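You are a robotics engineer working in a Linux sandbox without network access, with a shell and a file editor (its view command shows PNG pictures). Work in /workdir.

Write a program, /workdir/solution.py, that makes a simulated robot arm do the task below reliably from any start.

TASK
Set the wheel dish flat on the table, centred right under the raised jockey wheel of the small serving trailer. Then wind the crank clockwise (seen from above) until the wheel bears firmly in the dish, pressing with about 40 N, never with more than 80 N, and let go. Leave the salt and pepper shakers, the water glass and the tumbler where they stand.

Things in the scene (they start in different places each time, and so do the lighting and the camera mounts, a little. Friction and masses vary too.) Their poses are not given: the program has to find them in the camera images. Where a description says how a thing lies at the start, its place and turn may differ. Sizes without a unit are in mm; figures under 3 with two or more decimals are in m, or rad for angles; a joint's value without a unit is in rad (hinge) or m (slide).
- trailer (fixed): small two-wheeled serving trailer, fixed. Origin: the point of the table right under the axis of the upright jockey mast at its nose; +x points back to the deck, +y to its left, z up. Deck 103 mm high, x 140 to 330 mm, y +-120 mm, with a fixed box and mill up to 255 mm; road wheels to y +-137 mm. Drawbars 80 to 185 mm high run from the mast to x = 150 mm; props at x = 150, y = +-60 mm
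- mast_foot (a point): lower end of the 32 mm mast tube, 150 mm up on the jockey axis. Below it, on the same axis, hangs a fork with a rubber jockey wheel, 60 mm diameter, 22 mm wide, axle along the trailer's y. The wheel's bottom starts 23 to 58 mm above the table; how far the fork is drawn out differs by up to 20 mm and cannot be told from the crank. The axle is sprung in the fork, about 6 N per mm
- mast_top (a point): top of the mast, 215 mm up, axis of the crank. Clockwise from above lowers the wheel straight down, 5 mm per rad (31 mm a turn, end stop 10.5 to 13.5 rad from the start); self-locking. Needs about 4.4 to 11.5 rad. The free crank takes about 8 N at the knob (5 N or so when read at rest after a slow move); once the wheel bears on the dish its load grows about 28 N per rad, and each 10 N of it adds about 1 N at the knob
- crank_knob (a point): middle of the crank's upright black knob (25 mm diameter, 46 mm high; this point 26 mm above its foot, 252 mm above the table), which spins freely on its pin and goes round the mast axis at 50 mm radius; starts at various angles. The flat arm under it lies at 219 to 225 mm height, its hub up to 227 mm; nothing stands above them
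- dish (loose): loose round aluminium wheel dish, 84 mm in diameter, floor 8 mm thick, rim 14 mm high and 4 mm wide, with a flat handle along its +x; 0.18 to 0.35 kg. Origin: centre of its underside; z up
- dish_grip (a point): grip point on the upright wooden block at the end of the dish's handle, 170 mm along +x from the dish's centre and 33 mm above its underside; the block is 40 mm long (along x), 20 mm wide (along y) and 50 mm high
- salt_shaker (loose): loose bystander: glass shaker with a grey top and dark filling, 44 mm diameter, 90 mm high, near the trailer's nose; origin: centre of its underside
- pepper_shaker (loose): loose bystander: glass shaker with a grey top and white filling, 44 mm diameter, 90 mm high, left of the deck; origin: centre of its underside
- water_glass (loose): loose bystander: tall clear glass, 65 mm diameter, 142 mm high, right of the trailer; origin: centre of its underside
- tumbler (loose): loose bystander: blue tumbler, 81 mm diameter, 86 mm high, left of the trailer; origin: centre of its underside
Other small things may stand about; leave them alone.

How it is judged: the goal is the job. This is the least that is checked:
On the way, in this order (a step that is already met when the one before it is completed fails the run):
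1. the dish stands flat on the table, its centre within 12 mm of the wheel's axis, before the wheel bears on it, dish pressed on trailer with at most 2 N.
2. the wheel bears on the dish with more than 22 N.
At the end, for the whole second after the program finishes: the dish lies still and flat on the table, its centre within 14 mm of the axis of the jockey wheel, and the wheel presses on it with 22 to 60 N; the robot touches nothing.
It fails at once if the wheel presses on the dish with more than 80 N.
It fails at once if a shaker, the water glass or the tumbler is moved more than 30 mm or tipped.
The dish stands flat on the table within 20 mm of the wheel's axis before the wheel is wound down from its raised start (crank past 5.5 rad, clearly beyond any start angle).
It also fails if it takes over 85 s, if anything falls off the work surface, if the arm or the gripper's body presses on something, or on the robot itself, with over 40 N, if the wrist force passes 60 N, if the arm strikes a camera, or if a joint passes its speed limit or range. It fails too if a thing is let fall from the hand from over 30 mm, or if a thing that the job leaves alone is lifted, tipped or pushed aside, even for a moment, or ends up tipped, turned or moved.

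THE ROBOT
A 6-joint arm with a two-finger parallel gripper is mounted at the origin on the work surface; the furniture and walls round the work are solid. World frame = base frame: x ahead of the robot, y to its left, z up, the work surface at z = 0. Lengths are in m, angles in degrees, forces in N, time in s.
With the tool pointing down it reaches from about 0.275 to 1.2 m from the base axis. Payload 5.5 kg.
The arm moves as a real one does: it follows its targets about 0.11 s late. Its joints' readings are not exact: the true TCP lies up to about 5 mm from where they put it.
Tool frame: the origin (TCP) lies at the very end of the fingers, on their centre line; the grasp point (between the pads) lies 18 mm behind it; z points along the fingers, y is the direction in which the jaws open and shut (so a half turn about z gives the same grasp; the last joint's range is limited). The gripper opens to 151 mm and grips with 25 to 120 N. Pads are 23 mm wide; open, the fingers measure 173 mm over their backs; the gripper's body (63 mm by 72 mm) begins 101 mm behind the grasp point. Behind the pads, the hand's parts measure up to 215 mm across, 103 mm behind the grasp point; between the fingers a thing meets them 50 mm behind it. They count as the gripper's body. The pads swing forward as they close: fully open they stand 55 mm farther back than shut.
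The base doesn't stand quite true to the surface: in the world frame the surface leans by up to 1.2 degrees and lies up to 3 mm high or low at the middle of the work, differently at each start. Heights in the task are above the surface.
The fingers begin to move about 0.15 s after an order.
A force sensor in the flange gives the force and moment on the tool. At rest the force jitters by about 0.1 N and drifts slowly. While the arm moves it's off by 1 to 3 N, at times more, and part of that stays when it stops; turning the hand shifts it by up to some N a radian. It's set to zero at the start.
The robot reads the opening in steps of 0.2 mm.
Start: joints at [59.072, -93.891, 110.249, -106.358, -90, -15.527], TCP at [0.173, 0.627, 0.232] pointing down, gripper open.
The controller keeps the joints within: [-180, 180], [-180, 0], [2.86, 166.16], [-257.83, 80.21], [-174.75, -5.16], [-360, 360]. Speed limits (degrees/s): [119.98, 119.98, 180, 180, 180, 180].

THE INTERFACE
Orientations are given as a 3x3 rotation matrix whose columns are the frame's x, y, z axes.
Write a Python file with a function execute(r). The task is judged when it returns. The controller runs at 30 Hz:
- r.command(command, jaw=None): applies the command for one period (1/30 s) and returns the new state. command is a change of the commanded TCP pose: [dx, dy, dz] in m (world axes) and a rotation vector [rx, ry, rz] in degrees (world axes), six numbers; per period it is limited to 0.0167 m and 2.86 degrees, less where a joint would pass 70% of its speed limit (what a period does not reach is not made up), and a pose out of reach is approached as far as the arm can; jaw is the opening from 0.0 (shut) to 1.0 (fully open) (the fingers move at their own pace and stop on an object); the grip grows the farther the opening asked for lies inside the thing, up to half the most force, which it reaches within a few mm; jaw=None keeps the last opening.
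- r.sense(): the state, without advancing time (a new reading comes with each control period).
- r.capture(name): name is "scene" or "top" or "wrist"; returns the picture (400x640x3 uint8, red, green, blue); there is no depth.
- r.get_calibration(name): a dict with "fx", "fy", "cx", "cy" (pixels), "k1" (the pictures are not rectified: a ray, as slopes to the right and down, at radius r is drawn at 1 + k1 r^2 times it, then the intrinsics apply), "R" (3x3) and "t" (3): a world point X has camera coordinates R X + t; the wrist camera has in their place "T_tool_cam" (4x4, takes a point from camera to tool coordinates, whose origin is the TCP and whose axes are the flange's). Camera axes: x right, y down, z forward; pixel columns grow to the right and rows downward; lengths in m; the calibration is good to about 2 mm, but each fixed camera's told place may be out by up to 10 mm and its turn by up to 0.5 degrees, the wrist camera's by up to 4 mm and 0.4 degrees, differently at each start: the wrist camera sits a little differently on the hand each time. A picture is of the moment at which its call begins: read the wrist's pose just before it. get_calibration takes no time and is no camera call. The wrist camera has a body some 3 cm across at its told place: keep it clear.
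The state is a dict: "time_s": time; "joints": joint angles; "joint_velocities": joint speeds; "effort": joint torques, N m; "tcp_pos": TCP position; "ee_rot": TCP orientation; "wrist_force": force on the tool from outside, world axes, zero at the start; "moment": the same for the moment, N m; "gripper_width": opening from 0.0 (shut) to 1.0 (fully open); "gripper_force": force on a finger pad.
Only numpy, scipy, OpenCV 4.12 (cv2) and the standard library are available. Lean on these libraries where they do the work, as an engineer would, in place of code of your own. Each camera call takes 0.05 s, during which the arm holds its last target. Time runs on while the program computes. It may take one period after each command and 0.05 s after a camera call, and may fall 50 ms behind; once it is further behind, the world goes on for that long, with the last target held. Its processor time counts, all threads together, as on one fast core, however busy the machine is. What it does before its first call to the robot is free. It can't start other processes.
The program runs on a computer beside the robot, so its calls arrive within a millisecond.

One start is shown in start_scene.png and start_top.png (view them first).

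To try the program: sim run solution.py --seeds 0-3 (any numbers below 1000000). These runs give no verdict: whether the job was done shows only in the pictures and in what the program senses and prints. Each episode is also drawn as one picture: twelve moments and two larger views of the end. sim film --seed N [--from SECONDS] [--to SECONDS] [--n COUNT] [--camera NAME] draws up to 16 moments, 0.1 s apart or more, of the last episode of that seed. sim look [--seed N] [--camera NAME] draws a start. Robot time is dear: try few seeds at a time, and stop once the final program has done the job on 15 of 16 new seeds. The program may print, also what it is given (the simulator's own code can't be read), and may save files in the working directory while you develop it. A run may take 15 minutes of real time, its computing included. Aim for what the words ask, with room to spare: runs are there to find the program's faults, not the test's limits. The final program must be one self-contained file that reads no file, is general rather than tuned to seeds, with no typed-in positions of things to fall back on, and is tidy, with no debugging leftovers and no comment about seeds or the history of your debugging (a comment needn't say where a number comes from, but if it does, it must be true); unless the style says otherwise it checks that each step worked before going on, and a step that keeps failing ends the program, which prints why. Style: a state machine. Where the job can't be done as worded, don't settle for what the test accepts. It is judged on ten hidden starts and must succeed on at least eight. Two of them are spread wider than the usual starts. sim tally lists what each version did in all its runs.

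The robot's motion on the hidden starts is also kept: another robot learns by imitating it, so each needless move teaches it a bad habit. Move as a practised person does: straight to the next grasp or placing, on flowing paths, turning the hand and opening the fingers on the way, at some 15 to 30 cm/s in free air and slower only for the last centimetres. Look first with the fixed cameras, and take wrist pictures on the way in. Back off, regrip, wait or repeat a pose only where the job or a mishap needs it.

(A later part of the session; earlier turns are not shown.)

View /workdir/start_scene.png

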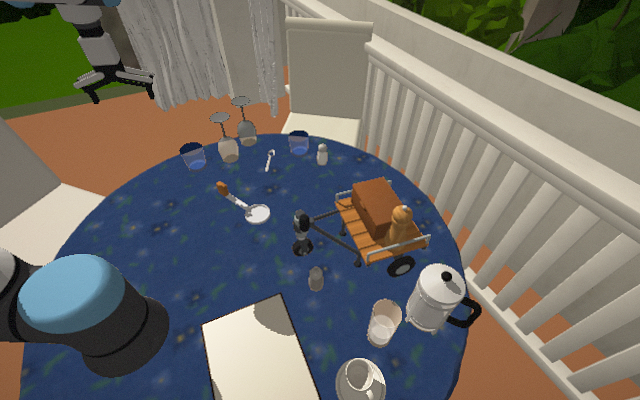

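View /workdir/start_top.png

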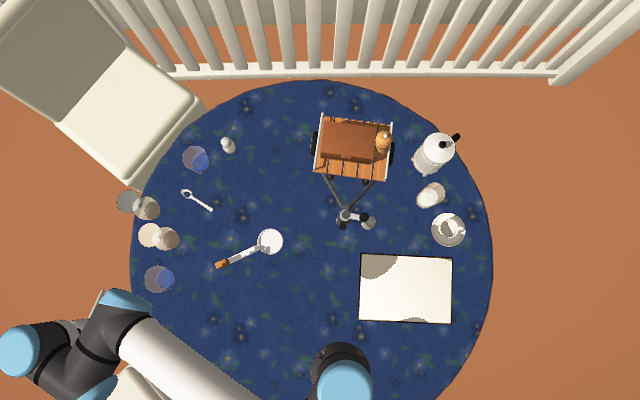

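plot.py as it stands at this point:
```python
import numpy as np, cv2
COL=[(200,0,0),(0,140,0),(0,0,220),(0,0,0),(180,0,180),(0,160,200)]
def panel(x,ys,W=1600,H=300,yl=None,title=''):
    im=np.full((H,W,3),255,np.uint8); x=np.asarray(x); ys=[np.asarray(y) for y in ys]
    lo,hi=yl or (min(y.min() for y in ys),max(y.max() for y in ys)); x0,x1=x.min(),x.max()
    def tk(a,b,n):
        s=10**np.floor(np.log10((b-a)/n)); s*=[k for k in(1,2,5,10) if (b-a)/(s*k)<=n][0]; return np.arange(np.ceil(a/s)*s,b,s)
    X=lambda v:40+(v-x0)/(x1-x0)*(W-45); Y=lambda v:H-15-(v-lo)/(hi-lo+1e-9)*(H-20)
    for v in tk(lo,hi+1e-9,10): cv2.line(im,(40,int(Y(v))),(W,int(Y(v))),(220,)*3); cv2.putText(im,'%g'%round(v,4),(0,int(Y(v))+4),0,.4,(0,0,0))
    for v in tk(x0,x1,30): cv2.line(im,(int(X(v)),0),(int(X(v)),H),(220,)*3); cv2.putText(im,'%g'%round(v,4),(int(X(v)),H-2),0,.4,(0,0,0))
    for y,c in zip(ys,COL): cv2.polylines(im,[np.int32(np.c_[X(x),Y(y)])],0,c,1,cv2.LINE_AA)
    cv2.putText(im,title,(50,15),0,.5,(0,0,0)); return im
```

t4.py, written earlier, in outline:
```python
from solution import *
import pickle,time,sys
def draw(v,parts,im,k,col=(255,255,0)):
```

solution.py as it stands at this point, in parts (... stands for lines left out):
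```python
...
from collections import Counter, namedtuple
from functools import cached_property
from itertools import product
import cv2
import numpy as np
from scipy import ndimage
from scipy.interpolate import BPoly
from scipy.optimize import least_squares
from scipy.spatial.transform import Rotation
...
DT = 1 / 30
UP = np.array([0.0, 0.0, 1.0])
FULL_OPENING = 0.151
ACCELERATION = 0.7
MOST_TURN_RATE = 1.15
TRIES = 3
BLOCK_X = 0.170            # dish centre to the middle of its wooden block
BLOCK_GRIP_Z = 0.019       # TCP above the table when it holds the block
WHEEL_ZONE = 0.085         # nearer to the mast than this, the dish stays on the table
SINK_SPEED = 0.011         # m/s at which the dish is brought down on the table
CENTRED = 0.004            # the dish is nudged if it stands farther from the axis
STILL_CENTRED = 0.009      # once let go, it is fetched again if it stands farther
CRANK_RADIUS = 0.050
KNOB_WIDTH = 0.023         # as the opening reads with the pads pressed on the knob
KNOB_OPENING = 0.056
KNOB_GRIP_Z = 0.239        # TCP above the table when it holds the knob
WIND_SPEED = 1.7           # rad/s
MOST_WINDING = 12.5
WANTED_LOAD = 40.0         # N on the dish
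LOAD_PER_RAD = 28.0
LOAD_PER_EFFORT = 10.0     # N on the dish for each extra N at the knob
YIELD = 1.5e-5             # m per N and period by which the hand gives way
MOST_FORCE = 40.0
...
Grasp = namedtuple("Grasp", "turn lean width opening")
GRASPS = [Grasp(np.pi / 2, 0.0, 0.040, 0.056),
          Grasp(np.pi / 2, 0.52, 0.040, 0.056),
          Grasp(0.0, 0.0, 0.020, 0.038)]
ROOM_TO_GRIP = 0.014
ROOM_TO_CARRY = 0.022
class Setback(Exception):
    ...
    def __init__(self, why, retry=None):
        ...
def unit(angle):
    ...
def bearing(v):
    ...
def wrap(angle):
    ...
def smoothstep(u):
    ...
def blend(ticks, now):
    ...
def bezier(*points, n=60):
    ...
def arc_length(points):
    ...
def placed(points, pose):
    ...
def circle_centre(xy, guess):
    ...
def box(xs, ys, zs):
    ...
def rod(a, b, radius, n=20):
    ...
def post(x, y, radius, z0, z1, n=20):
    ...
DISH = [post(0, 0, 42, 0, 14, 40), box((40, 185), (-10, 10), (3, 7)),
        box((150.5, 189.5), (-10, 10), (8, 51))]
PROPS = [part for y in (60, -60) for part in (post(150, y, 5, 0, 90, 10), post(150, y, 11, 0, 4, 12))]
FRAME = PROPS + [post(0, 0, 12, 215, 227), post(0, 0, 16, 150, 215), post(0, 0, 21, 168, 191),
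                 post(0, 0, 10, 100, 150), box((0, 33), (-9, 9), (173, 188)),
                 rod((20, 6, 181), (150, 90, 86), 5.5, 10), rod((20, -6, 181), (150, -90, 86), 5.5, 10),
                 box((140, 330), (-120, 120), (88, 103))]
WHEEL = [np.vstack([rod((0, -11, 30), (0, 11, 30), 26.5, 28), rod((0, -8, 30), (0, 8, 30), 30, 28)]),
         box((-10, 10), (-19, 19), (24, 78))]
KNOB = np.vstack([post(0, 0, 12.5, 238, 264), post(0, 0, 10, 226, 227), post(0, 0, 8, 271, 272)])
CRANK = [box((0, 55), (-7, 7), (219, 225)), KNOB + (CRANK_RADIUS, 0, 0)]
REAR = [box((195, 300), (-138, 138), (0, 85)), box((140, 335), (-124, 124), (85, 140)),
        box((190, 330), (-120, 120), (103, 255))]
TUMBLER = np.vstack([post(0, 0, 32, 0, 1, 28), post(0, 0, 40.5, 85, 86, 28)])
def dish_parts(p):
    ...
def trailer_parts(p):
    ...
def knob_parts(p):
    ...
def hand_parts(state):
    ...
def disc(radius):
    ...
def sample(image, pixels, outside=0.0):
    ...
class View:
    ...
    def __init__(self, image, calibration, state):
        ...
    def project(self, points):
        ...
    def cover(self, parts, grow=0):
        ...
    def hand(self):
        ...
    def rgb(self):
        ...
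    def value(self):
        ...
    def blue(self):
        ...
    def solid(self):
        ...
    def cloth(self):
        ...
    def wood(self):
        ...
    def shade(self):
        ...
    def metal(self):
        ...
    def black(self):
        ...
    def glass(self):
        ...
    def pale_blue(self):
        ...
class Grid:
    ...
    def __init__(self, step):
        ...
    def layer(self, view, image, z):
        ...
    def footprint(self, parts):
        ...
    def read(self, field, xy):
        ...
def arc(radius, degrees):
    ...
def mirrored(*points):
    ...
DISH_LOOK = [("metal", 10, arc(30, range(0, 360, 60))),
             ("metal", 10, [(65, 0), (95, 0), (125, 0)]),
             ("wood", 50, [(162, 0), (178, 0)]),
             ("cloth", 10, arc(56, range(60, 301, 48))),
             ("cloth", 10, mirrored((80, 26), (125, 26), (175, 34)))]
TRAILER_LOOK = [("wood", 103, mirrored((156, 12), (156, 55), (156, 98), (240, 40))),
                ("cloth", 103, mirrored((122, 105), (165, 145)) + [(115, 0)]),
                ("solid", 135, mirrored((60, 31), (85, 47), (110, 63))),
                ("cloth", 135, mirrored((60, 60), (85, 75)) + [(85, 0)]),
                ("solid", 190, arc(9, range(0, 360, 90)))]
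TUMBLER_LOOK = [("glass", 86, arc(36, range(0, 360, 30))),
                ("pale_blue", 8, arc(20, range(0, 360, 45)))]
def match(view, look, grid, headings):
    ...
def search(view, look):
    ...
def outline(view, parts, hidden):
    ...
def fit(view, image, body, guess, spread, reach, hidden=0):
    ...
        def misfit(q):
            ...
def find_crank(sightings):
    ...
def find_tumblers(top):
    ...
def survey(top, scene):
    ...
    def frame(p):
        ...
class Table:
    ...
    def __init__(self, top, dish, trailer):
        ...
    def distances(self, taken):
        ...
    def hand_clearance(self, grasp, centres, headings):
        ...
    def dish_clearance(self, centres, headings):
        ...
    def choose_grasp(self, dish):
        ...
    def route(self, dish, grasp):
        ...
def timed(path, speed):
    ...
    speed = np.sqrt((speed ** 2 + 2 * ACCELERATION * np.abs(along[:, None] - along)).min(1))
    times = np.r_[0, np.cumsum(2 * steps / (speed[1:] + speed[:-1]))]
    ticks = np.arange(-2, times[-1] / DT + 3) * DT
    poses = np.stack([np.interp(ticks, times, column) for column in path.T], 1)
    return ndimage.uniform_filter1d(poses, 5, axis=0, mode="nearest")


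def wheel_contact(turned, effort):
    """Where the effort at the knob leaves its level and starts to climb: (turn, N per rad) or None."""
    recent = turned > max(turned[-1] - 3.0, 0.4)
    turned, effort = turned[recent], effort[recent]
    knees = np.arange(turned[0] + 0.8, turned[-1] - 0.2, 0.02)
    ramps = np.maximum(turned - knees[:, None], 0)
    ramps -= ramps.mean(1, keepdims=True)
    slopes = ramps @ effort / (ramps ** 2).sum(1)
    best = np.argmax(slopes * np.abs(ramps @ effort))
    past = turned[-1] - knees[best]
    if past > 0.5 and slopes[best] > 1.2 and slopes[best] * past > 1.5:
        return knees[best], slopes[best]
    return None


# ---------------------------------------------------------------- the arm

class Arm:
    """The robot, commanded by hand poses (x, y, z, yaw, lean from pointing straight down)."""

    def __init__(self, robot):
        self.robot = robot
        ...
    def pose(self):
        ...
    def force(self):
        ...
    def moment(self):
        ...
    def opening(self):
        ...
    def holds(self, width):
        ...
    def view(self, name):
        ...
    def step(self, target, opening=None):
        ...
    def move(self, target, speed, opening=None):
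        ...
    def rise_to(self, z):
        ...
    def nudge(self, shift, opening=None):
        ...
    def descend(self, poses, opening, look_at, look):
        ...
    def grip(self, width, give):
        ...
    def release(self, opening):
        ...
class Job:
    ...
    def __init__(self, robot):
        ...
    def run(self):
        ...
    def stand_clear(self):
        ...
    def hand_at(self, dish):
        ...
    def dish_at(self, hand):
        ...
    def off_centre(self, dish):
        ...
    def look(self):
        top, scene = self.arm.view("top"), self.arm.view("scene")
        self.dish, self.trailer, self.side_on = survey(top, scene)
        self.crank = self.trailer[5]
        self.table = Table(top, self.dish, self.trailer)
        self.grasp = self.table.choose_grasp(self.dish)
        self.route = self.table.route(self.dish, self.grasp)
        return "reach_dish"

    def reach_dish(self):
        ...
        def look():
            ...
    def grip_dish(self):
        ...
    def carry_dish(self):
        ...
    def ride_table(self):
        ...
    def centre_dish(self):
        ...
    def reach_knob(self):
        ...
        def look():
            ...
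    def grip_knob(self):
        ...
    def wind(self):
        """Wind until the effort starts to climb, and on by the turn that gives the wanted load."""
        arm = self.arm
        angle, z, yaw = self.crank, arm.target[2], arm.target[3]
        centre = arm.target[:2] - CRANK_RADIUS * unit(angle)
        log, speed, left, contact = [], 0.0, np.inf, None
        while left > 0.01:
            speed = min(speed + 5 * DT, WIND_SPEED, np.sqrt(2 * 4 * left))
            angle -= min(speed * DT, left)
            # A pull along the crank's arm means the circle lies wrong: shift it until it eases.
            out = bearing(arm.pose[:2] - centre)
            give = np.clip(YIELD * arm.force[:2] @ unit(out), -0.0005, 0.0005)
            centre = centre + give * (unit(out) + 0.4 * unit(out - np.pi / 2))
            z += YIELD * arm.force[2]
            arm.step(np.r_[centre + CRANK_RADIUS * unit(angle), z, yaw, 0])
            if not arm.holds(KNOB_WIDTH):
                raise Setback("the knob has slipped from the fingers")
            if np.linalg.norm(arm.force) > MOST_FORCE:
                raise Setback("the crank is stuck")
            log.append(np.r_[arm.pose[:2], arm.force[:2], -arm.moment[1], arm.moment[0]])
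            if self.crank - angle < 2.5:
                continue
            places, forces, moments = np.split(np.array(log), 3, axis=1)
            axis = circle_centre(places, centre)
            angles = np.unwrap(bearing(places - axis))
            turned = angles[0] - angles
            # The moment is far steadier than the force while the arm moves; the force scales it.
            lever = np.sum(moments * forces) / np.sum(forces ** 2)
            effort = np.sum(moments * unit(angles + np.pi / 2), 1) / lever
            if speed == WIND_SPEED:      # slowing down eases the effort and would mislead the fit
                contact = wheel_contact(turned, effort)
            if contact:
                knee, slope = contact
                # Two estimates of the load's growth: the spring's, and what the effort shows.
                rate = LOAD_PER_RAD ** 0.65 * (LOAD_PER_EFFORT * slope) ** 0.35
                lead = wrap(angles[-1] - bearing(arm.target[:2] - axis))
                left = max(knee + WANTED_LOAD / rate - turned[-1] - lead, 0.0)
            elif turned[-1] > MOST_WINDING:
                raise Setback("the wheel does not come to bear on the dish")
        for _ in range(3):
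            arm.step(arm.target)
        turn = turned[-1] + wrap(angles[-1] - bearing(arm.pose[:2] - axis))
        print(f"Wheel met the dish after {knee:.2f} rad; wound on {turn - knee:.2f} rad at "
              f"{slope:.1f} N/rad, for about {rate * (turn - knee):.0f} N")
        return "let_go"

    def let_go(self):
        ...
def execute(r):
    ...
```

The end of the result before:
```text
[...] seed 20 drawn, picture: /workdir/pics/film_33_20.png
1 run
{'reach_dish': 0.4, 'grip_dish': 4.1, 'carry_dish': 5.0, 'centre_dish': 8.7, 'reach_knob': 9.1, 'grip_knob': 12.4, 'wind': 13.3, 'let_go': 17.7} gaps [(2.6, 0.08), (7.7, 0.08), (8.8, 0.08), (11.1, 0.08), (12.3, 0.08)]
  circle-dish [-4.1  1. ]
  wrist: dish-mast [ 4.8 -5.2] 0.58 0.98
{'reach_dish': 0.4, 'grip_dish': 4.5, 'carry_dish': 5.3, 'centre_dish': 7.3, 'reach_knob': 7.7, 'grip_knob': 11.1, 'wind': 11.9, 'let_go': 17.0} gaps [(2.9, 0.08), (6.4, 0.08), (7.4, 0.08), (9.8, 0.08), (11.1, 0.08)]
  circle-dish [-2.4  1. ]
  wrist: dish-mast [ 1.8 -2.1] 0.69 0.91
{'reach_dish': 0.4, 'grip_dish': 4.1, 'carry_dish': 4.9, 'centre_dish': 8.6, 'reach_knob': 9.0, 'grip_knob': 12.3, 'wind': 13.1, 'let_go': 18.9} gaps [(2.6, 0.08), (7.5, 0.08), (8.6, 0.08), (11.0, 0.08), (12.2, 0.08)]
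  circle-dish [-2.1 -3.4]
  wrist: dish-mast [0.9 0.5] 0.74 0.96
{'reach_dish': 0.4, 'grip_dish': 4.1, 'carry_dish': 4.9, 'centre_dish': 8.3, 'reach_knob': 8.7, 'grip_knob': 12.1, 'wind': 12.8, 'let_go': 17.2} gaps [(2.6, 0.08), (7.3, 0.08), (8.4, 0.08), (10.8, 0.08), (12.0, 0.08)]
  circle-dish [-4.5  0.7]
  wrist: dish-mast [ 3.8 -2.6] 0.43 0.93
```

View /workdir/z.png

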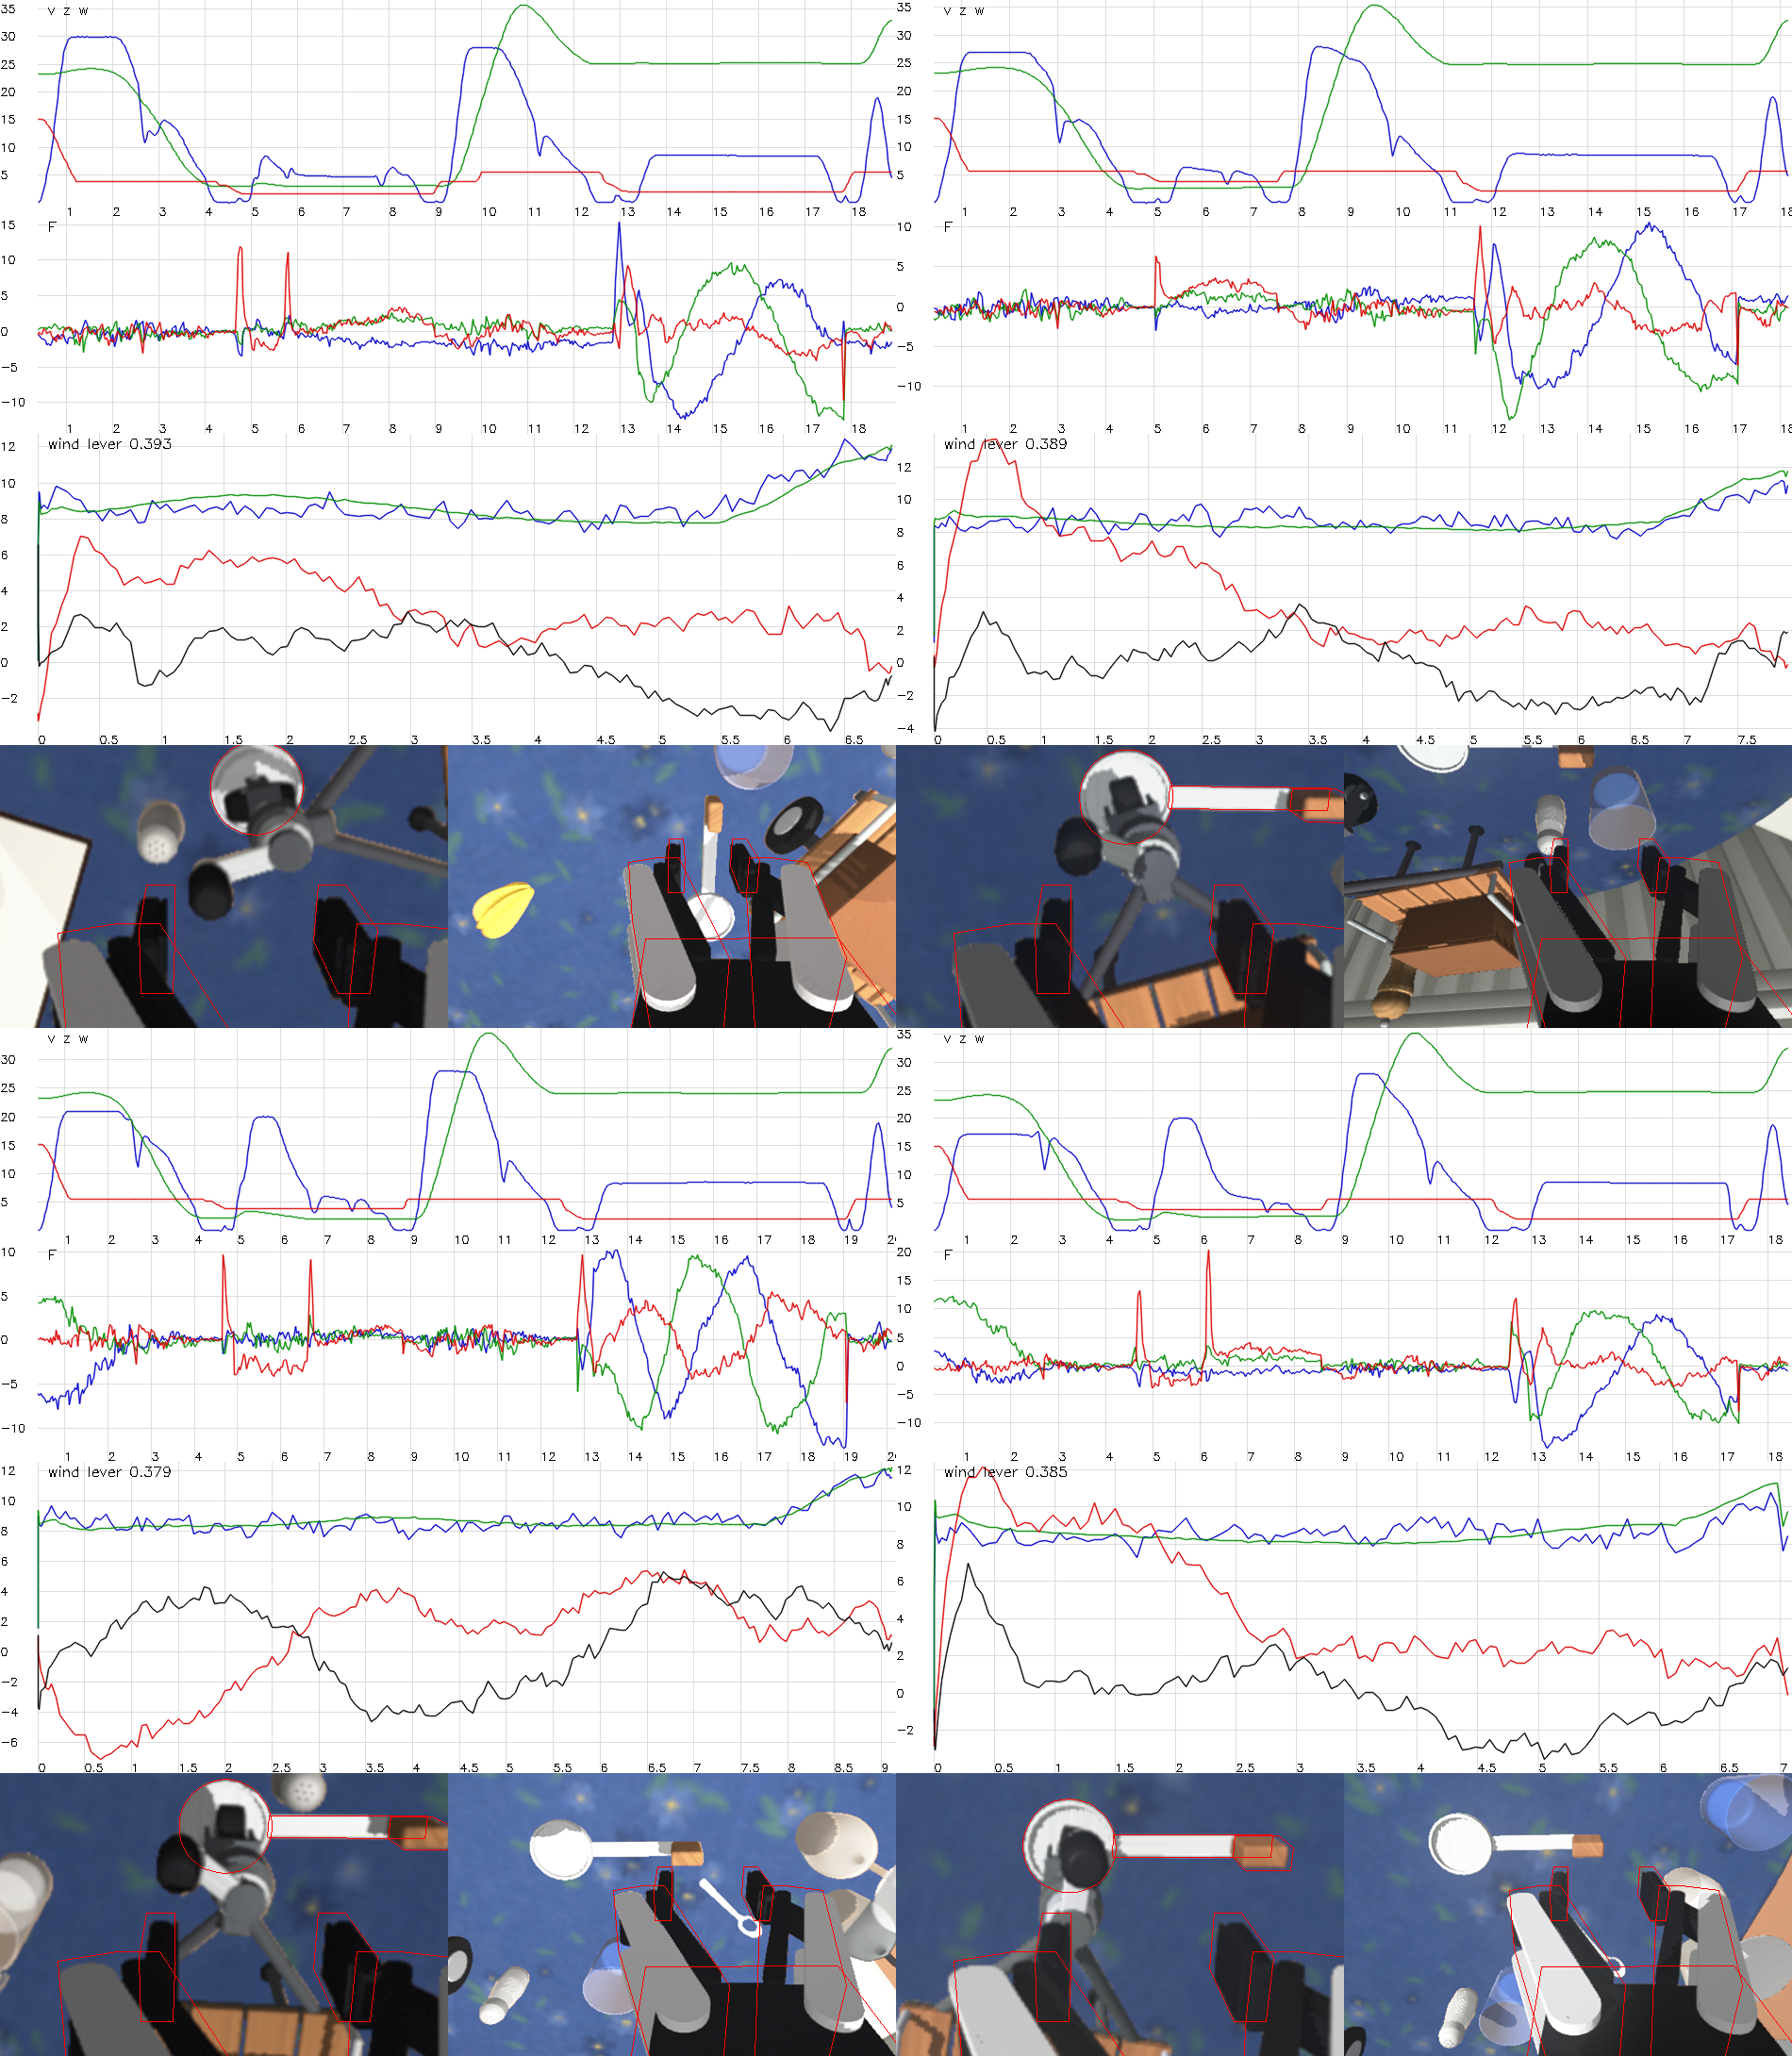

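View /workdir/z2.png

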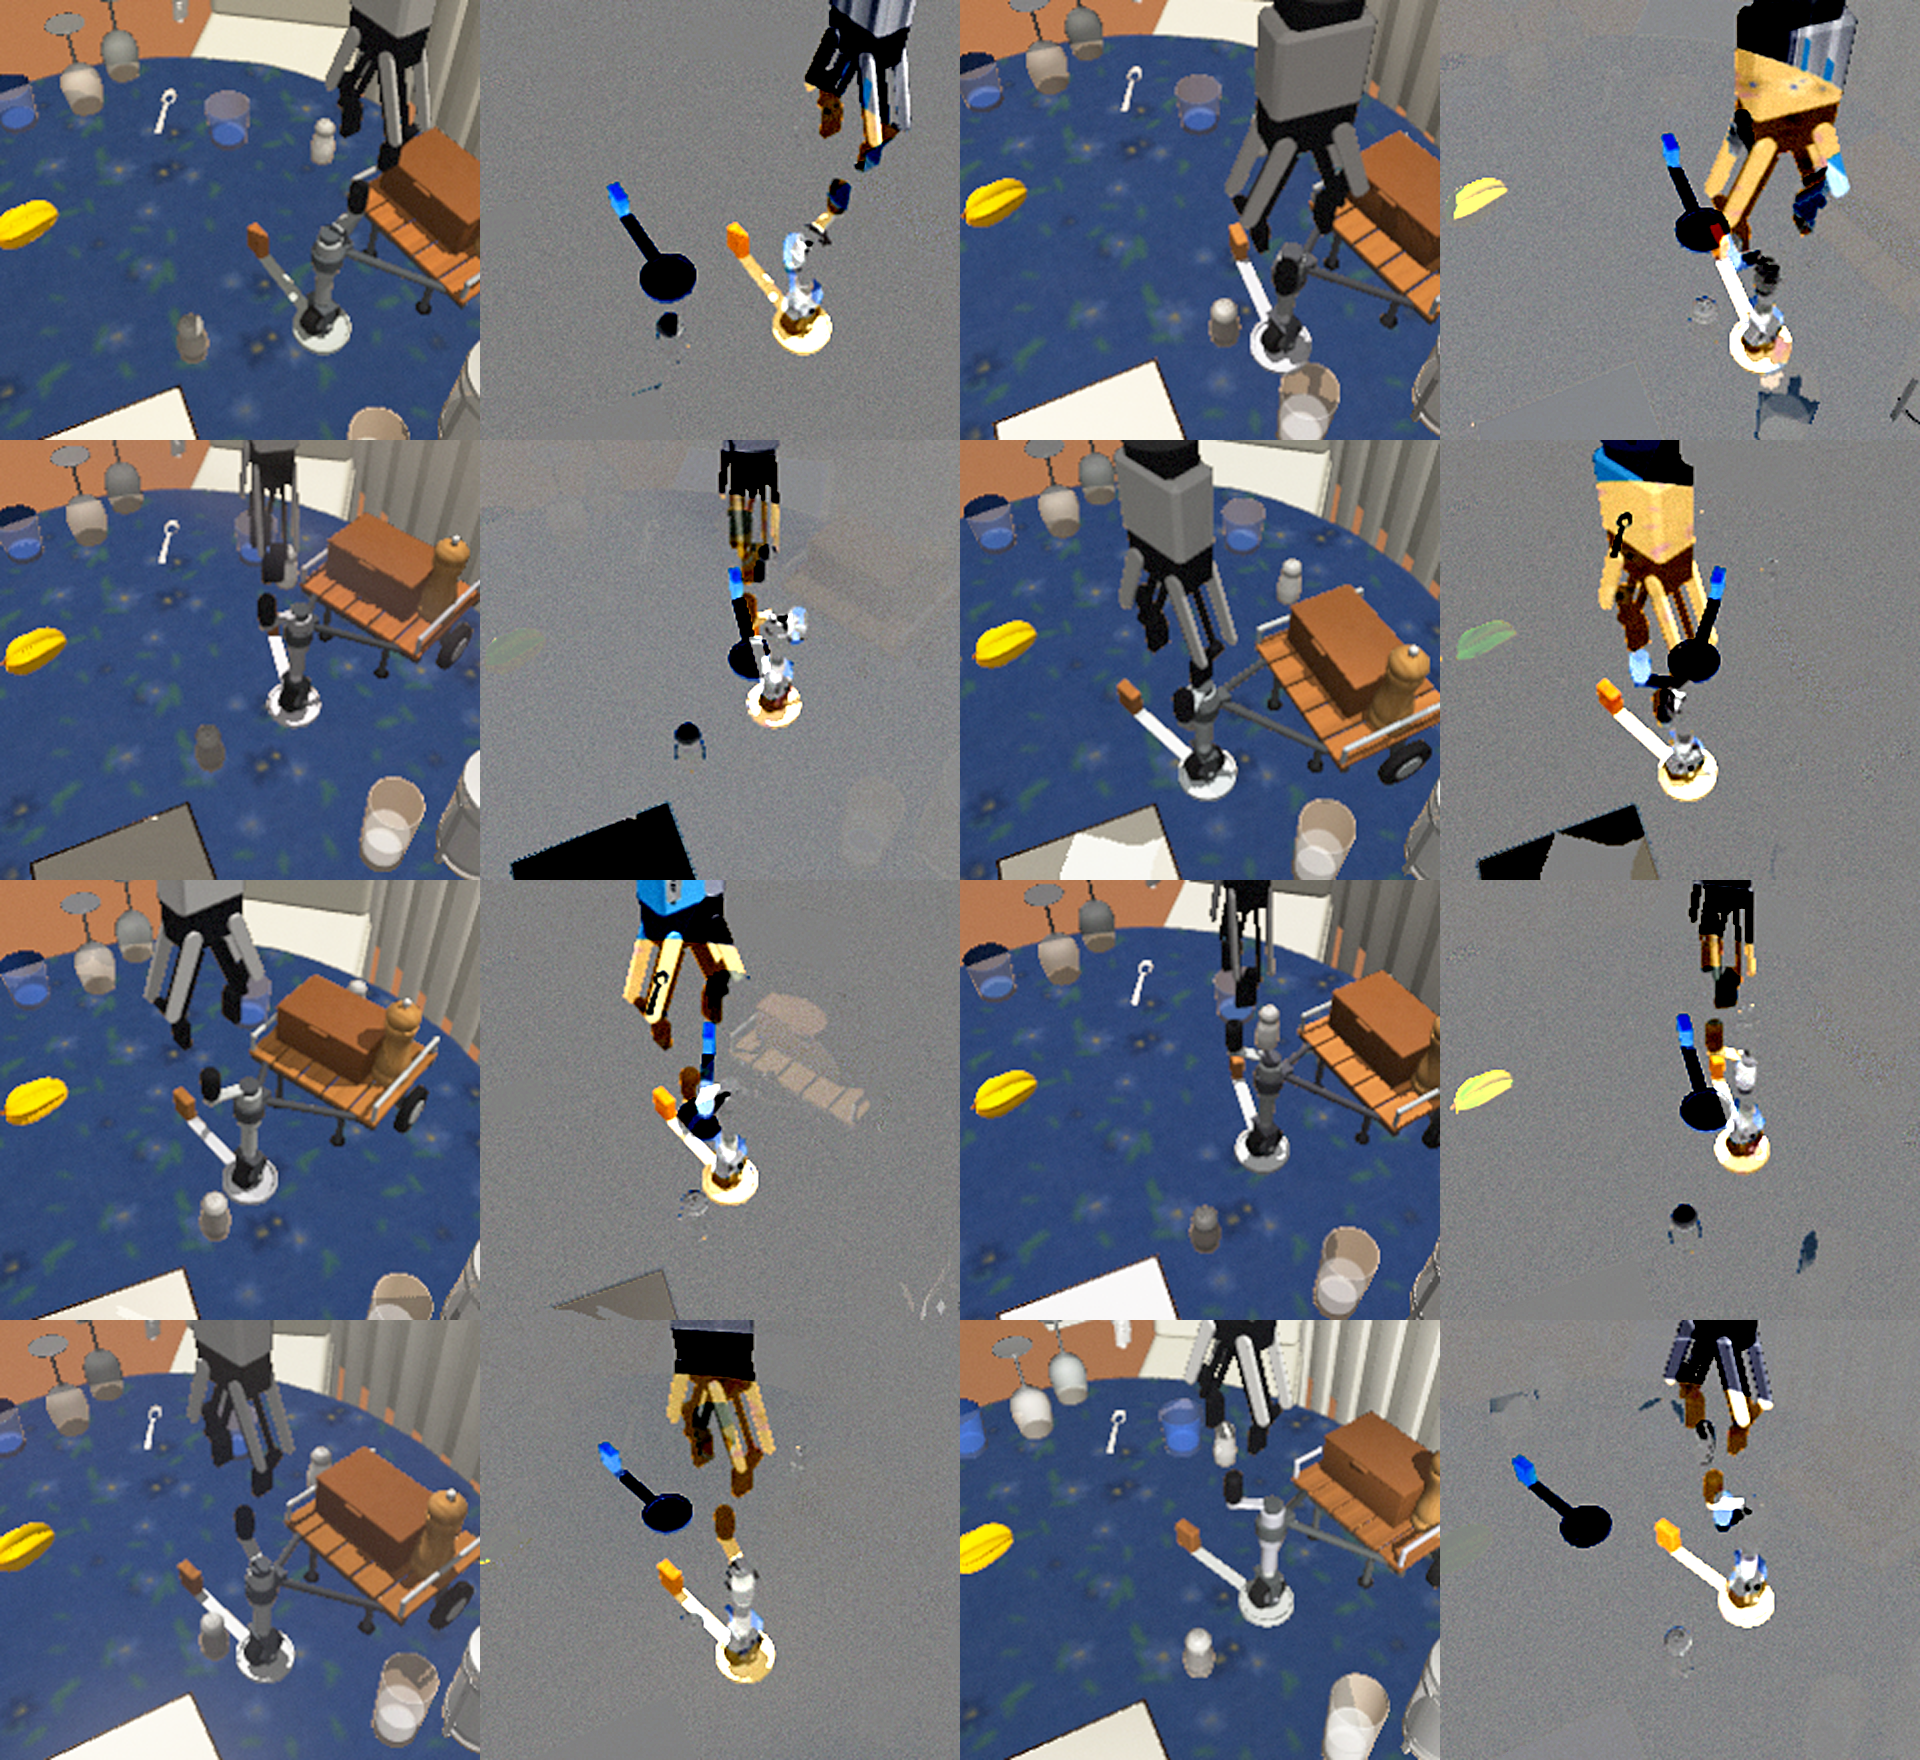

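```bash
cd /workdir; cat > k.py <<'E'
from solution import *
from plot import panel
from t4 import draw
import pickle,glob,sys
np.set_printoptions(suppress=True,linewidth=200)
out=[];ims=[]
for f in sorted(glob.glob('d/r_*.pkl')):
    L,P,C,J=pickle.load(open(f,'rb'))
    g=lambda k:np.array([l[k] for l in L]); p=g('tcp_pos');F=g('wrist_force');M=g('moment');tag=g('tag')
    i=np.where(tag=='wind')[0];k=np.where(tag=='grip_knob')[0][3:6]; c=circle_centre(p[i,:2],J['mast']); an=np.unwrap(bearing(p[i,:2]-c)); f=(F[i]-F[k].mean(0)); m=M[i]-M[k].mean(0); fm=np.c_[-m[:,1],m[:,0]]/.386
    T=unit(an+np.pi/2); d=fm-f[:,:2]
    out.append(np.hstack([panel(an[0]-an,[(f[:,:2]*T).sum(1),(fm*T).sum(1),((fm-d.mean(0))*T).sum(1)],W=950,H=230,yl=(7,12.5)),panel(an[0]-an,[ndimage.uniform_filter1d(x,5) for x in (d[:,0],d[:,1],f[:,2]/5,m[:,2]*10)],W=950,H=230)]))
    x=[x for x in P if x[1]=='wrist'][-1]; w=View(x[3],C['wrist'],x[2]); T0=np.r_[J['mast'],J['dish'][2],J['trailer'][3],.008,0]
    D,q2=fit(w,w.solid,dish_parts,J['dish'],[.006,.006,0,.02],6,w.hand|w.cover(trailer_parts(T0)[:-2],2))
    wp=lambda q:trailer_parts(q)[len(FRAME):len(FRAME)+1]
    Wh,q=fit(w,np.clip(2-1.3*w.shade,0,1),wp,T0,[.006,.006,0,0,0,0],5,w.hand|w.cover(trailer_parts(T0)[:len(FRAME)]+trailer_parts(T0)[-3:-2],1))
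    print('dish-wheel',((D-Wh[:4])[:2]*1e3).round(1),round(q,2),round(q2,2))
    im=cv2.resize(w.image,None,fx=5,fy=5,interpolation=cv2.INTER_CUBIC); draw(w,dish_parts(D)[:1]+wp(Wh),im,5,(255,0,0)); draw(w,wp(np.r_[D[:2],Wh[2:]]),im,5,(0,255,0)); c=np.int32(w.project(D[:3])*5); ims.append(im[c[1]-200:c[1]+200,c[0]-200:c[0]+200,::-1])
cv2.imwrite('z.png',np.vstack(out[-8:])); cv2.imwrite('z2.png',np.vstack([np.hstack(ims[-8:-4]),np.hstack(ims[-4:])]))
E
python3 k.py
```

View /workdir/z.png

View /workdir/z2.png

```text
dish-wheel [ 1.4 -6.8] 0.0 0.96
dish-wheel [ 0.2 -0.3] 1.0 0.97
dish-wheel [ 3.  -1.9] 0.0 0.91
dish-wheel [ 3.4 -1.2] 0.49 0.89
dish-wheel [ 3.8 -1.6] 0.91 0.89
dish-wheel [1.3 1.4] 0.94 0.85
dish-wheel [-0.8 -0.4] 0.0 0.97
dish-wheel [ 1.3 -3.6] 0.0 0.94
```

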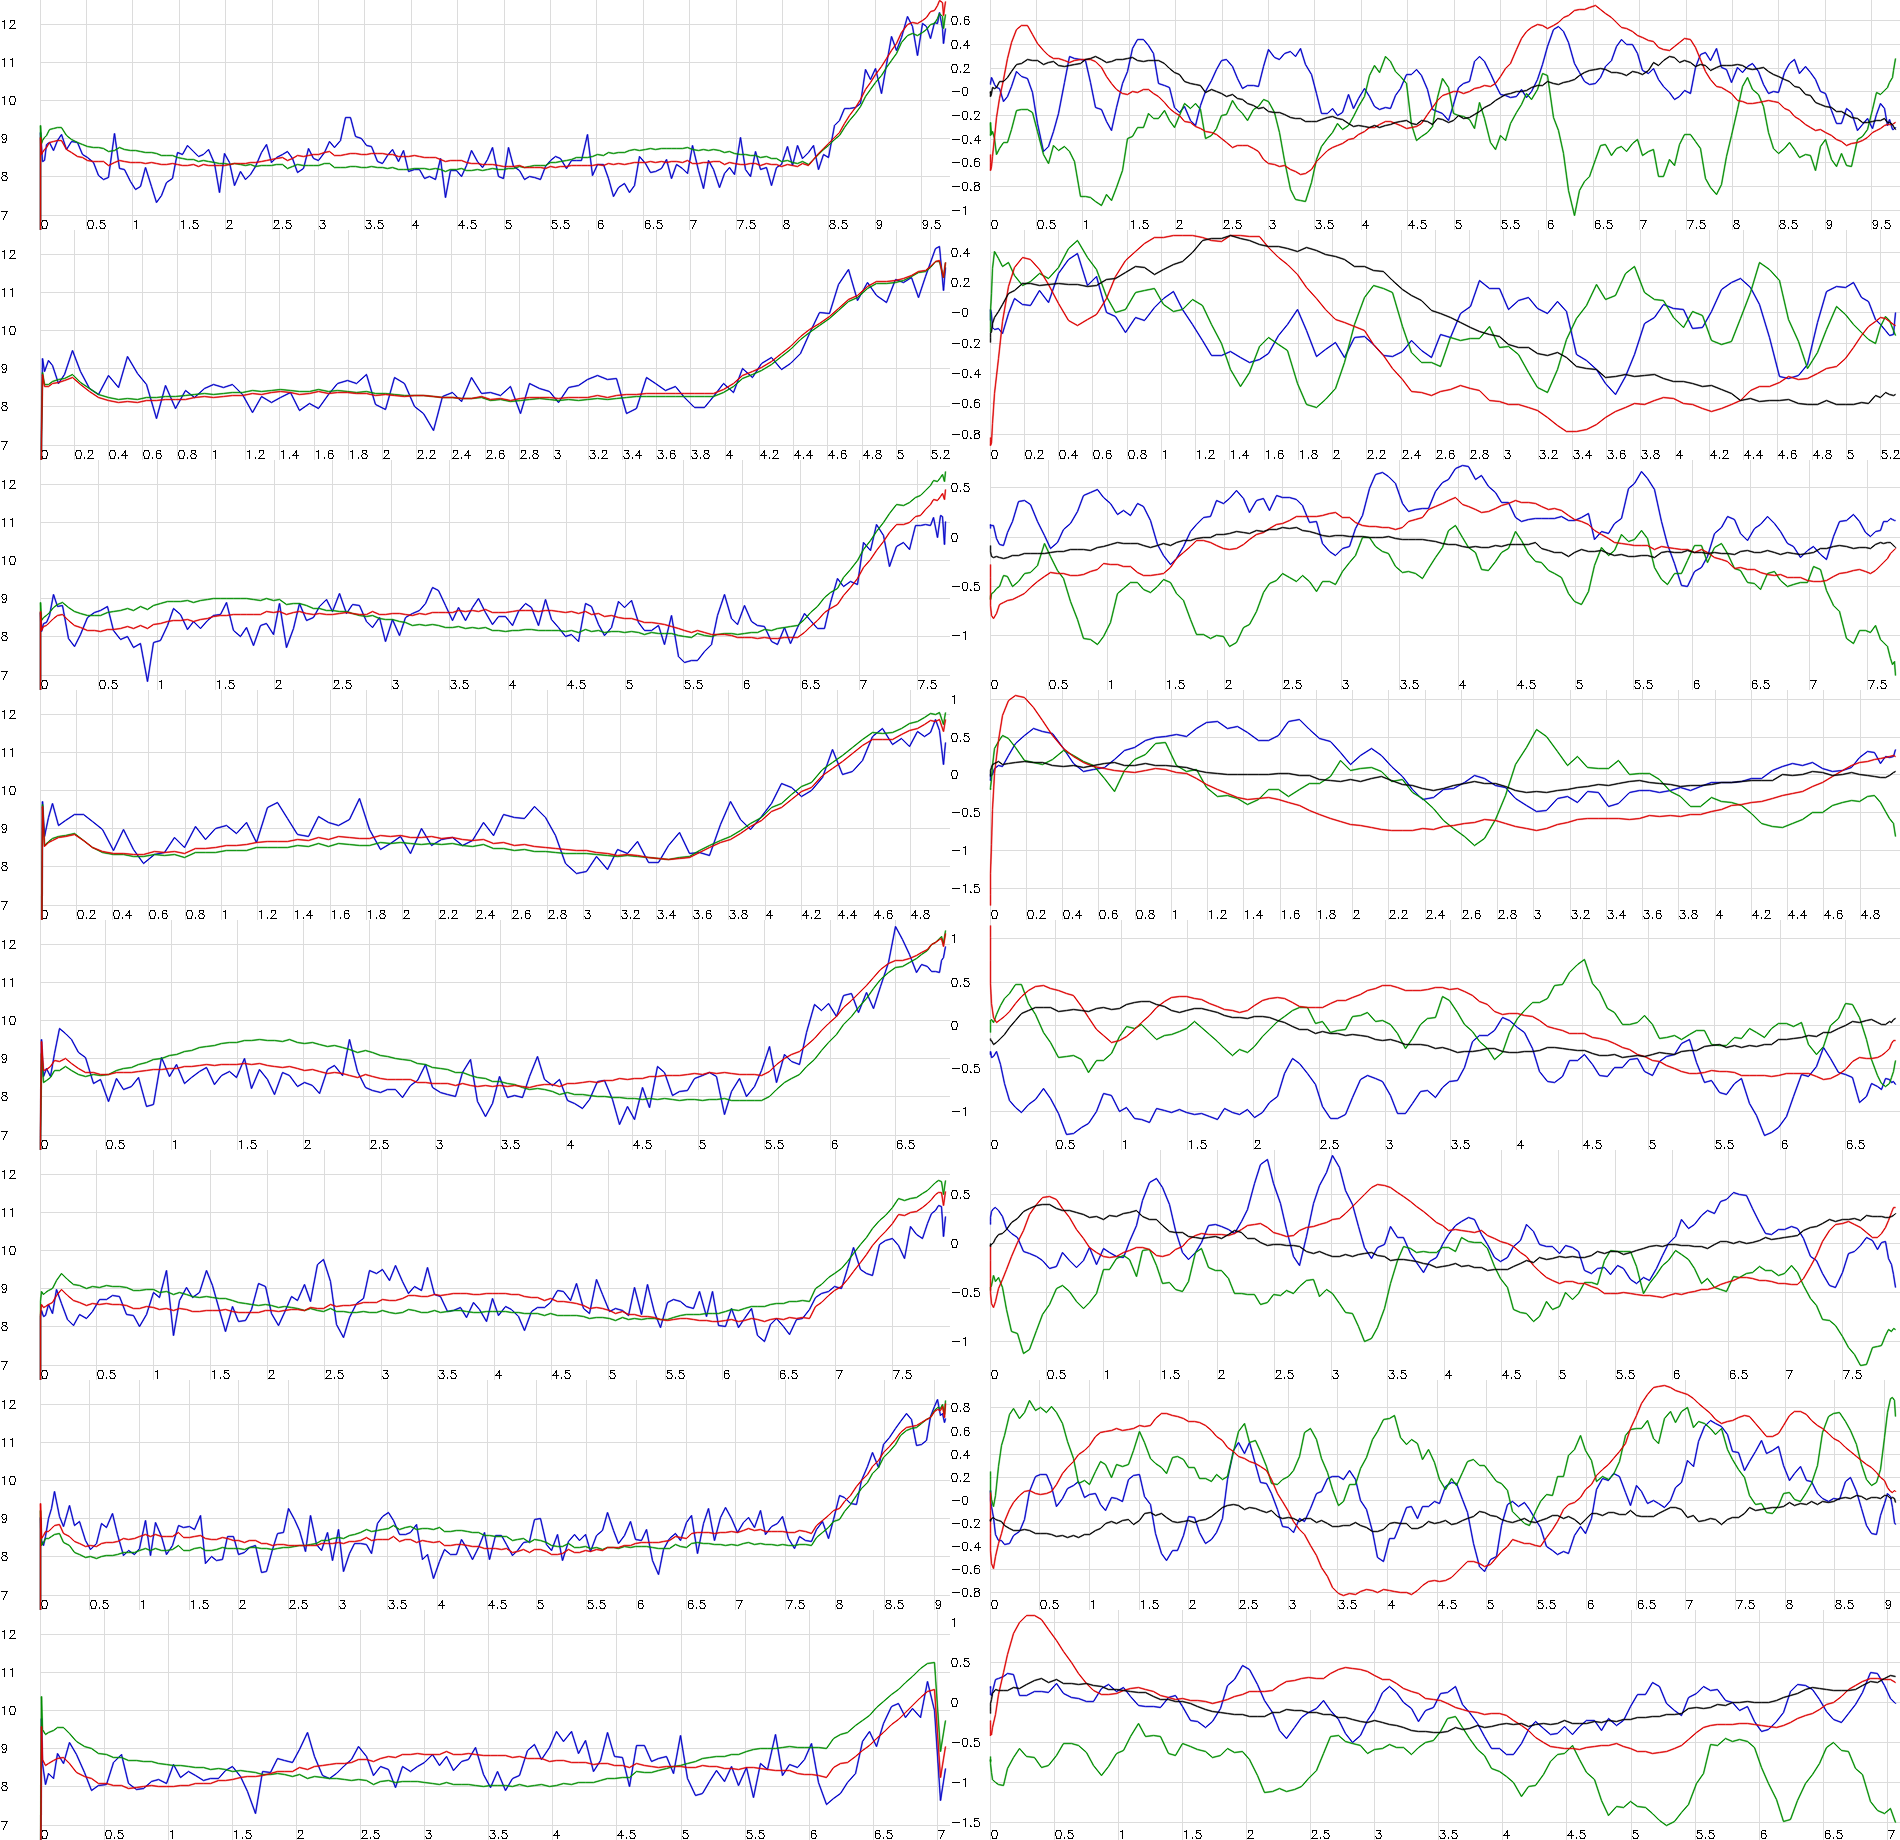

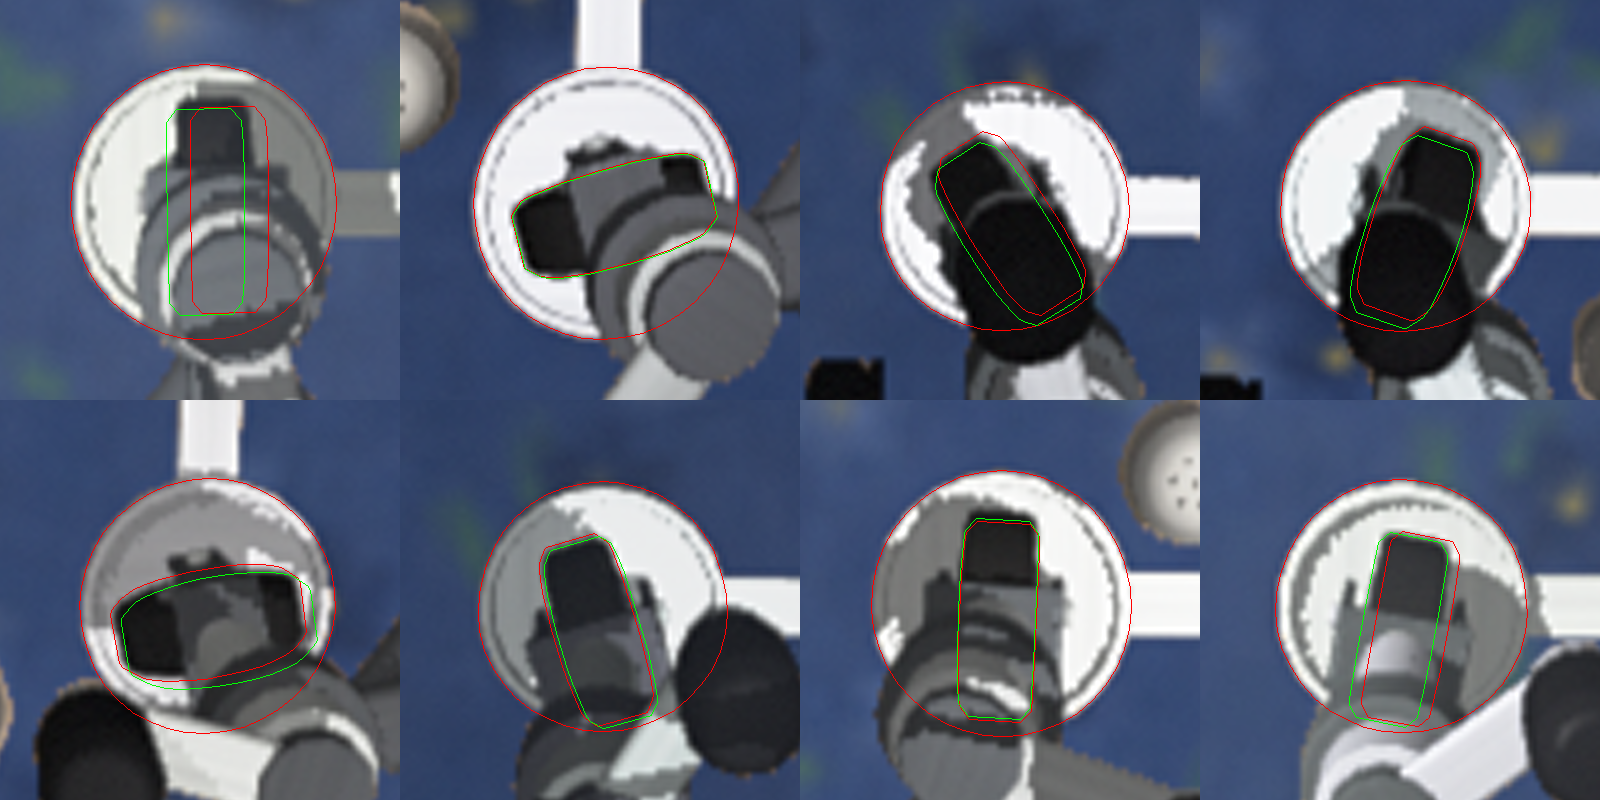

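```bash
cd /workdir; cat > e4.py <<'E'
exec(open('ed.py').read())
between('def wheel_contact(','# ---------------------------------------------------------------- the arm','''def crank_effort(angles, forces, moments):
    """The force that resists the crank, from the wrist's horizontal forces and moments.

    The moment is far steadier than the force while the arm moves, so it gives the shape;
    the force gives its scale and its zero.
    """
    pulls = np.c_[-moments[:, 1], moments[:, 0]]
    pulls /= np.sum(pulls * forces) / np.sum(forces ** 2)
    pulls -= np.mean(pulls - forces, 0)
    return np.sum(pulls * unit(angles + np.pi / 2), 1)


def wheel_contact(turned, effort):
    """Where the slowly drifting effort bends sharply upwards: (turn, added N per rad) or None."""
    recent = turned > max(turned[-1] - 2.2, 0.4)
    turned, effort = turned[recent], effort[recent]
    knees = np.arange(turned[0] + 0.6, turned[-1] - 0.15, 0.02)
    ramps = np.maximum(turned[:, None] - knees, 0)
    drift = np.vander(turned, 2)
    ramps -= drift @ np.linalg.lstsq(drift, ramps)[0]
    slopes = effort @ ramps / (ramps ** 2).sum(0)
    best = np.argmax(slopes * np.abs(effort @ ramps))
    if turned[-1] - knees[best] > 0.5 and slopes[best] > 1.7:
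        return knees[best], slopes[best]
    return None


''')
rep('arm.force[:2], -arm.moment[1], arm.moment[0]]','arm.force[:2], arm.moment[:2]]')
between('            # The moment is far steadier than the force while the arm moves; the force scales it.','            if speed == WIND','''            effort = crank_effort(angles, forces, moments)
''')
rep('''            elif turned[-1] > MOST_WINDING:
''','''            elif effort[-1] > np.median(effort) + 1.3 * WANTED_LOAD / LOAD_PER_EFFORT:
                raise Setback("the crank has gone stiff with no clear point of contact")
            elif turned[-1] > MOST_WINDING:
''')
rep('self.crank = self.trailer[5]','self.crank = (self.trailer[5] + self.side_on[5]) / 2')
open('solution.py','w').write(s)
E
python3 e4.py; cat > k2.py <<'E'
from solution import *
import pickle,glob
for f in sorted(glob.glob('d/r_*.pkl')):
    L,P,C,J=pickle.load(open(f,'rb'))
    g=lambda k:np.array([l[k] for l in L]); p=g('tcp_pos');F=g('wrist_force');M=g('moment');tag=g('tag')
    i=np.where(tag=='wind')[0];k=np.where(tag=='grip_knob')[0][3:6]; f=(F[i]-F[k].mean(0))[:,:2]; m=(M[i]-M[k].mean(0))[:,:2]; p=p[i,:2]; R=[]
    for n in range(50,len(i)-14):
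        c=circle_centre(p[:n],J['mast']); an=np.unwrap(bearing(p[:n]-c)); t=an[0]-an
        r=wheel_contact(t,crank_effort(an,f[:n],m[:n]))
        if r: R.append((round(t[-1],2),round(r[0],2),round(r[1],1)))
    print(np.array(R)[[0,len(R)//2,-1]].tolist(),len(R), 'crank top/scene/true',np.round([J['trailer'][5],J['side_on'][5],an[0]%(2*np.pi)],2))
E
python3 k2.py
```

```text
[[8.84, 8.29, 3.0], [9.01, 8.32, 3.4], [9.12, 8.34, 3.5]] 6 crank top/scene/true [3.79 3.79 3.81]
[[4.5, 3.98, 3.0], [4.61, 3.97, 3.0], [4.66, 3.99, 3.1]] 4 crank top/scene/true [3.01 3.05 2.99]
[[6.98, 6.45, 3.4], [7.1, 6.46, 3.6], [7.15, 6.48, 3.8]] 4 crank top/scene/true [4.58 4.62 4.6 ]
[[4.09, 3.55, 3.3], [4.26, 3.56, 3.4], [4.37, 3.6, 3.7]] 6 crank top/scene/true [2.55 2.53 2.58]
[[6.1, 5.57, 2.7], [6.22, 5.58, 2.8], [6.27, 5.58, 2.9]] 4 crank top/scene/true [3.65 3.62 3.7 ]
[[7.27, 6.74, 3.2], [7.33, 6.74, 3.2], [7.33, 6.74, 3.2]] 2 crank top/scene/true [3.97 3.94 4.05]
[[8.32, 7.8, 2.6], [8.43, 7.8, 2.7], [8.49, 7.81, 2.9]] 4 crank top/scene/true [4.28 4.34 4.23]
Traceback (most recent call last):
  File "/workdir/k2.py", line 11, in <module>
    print(np.array(R)[[0,len(R)//2,-1]].tolist(),len(R), 'crank top/scene/true',np.round([J['trailer'][5],J['side_on'][5],an[0]%(2*np.pi)],2))
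          ~~~~~~~~~~~^^^^^^^^^^^^^^^^^^
IndexError: index 0 is out of bounds for axis 0 with size 0
```

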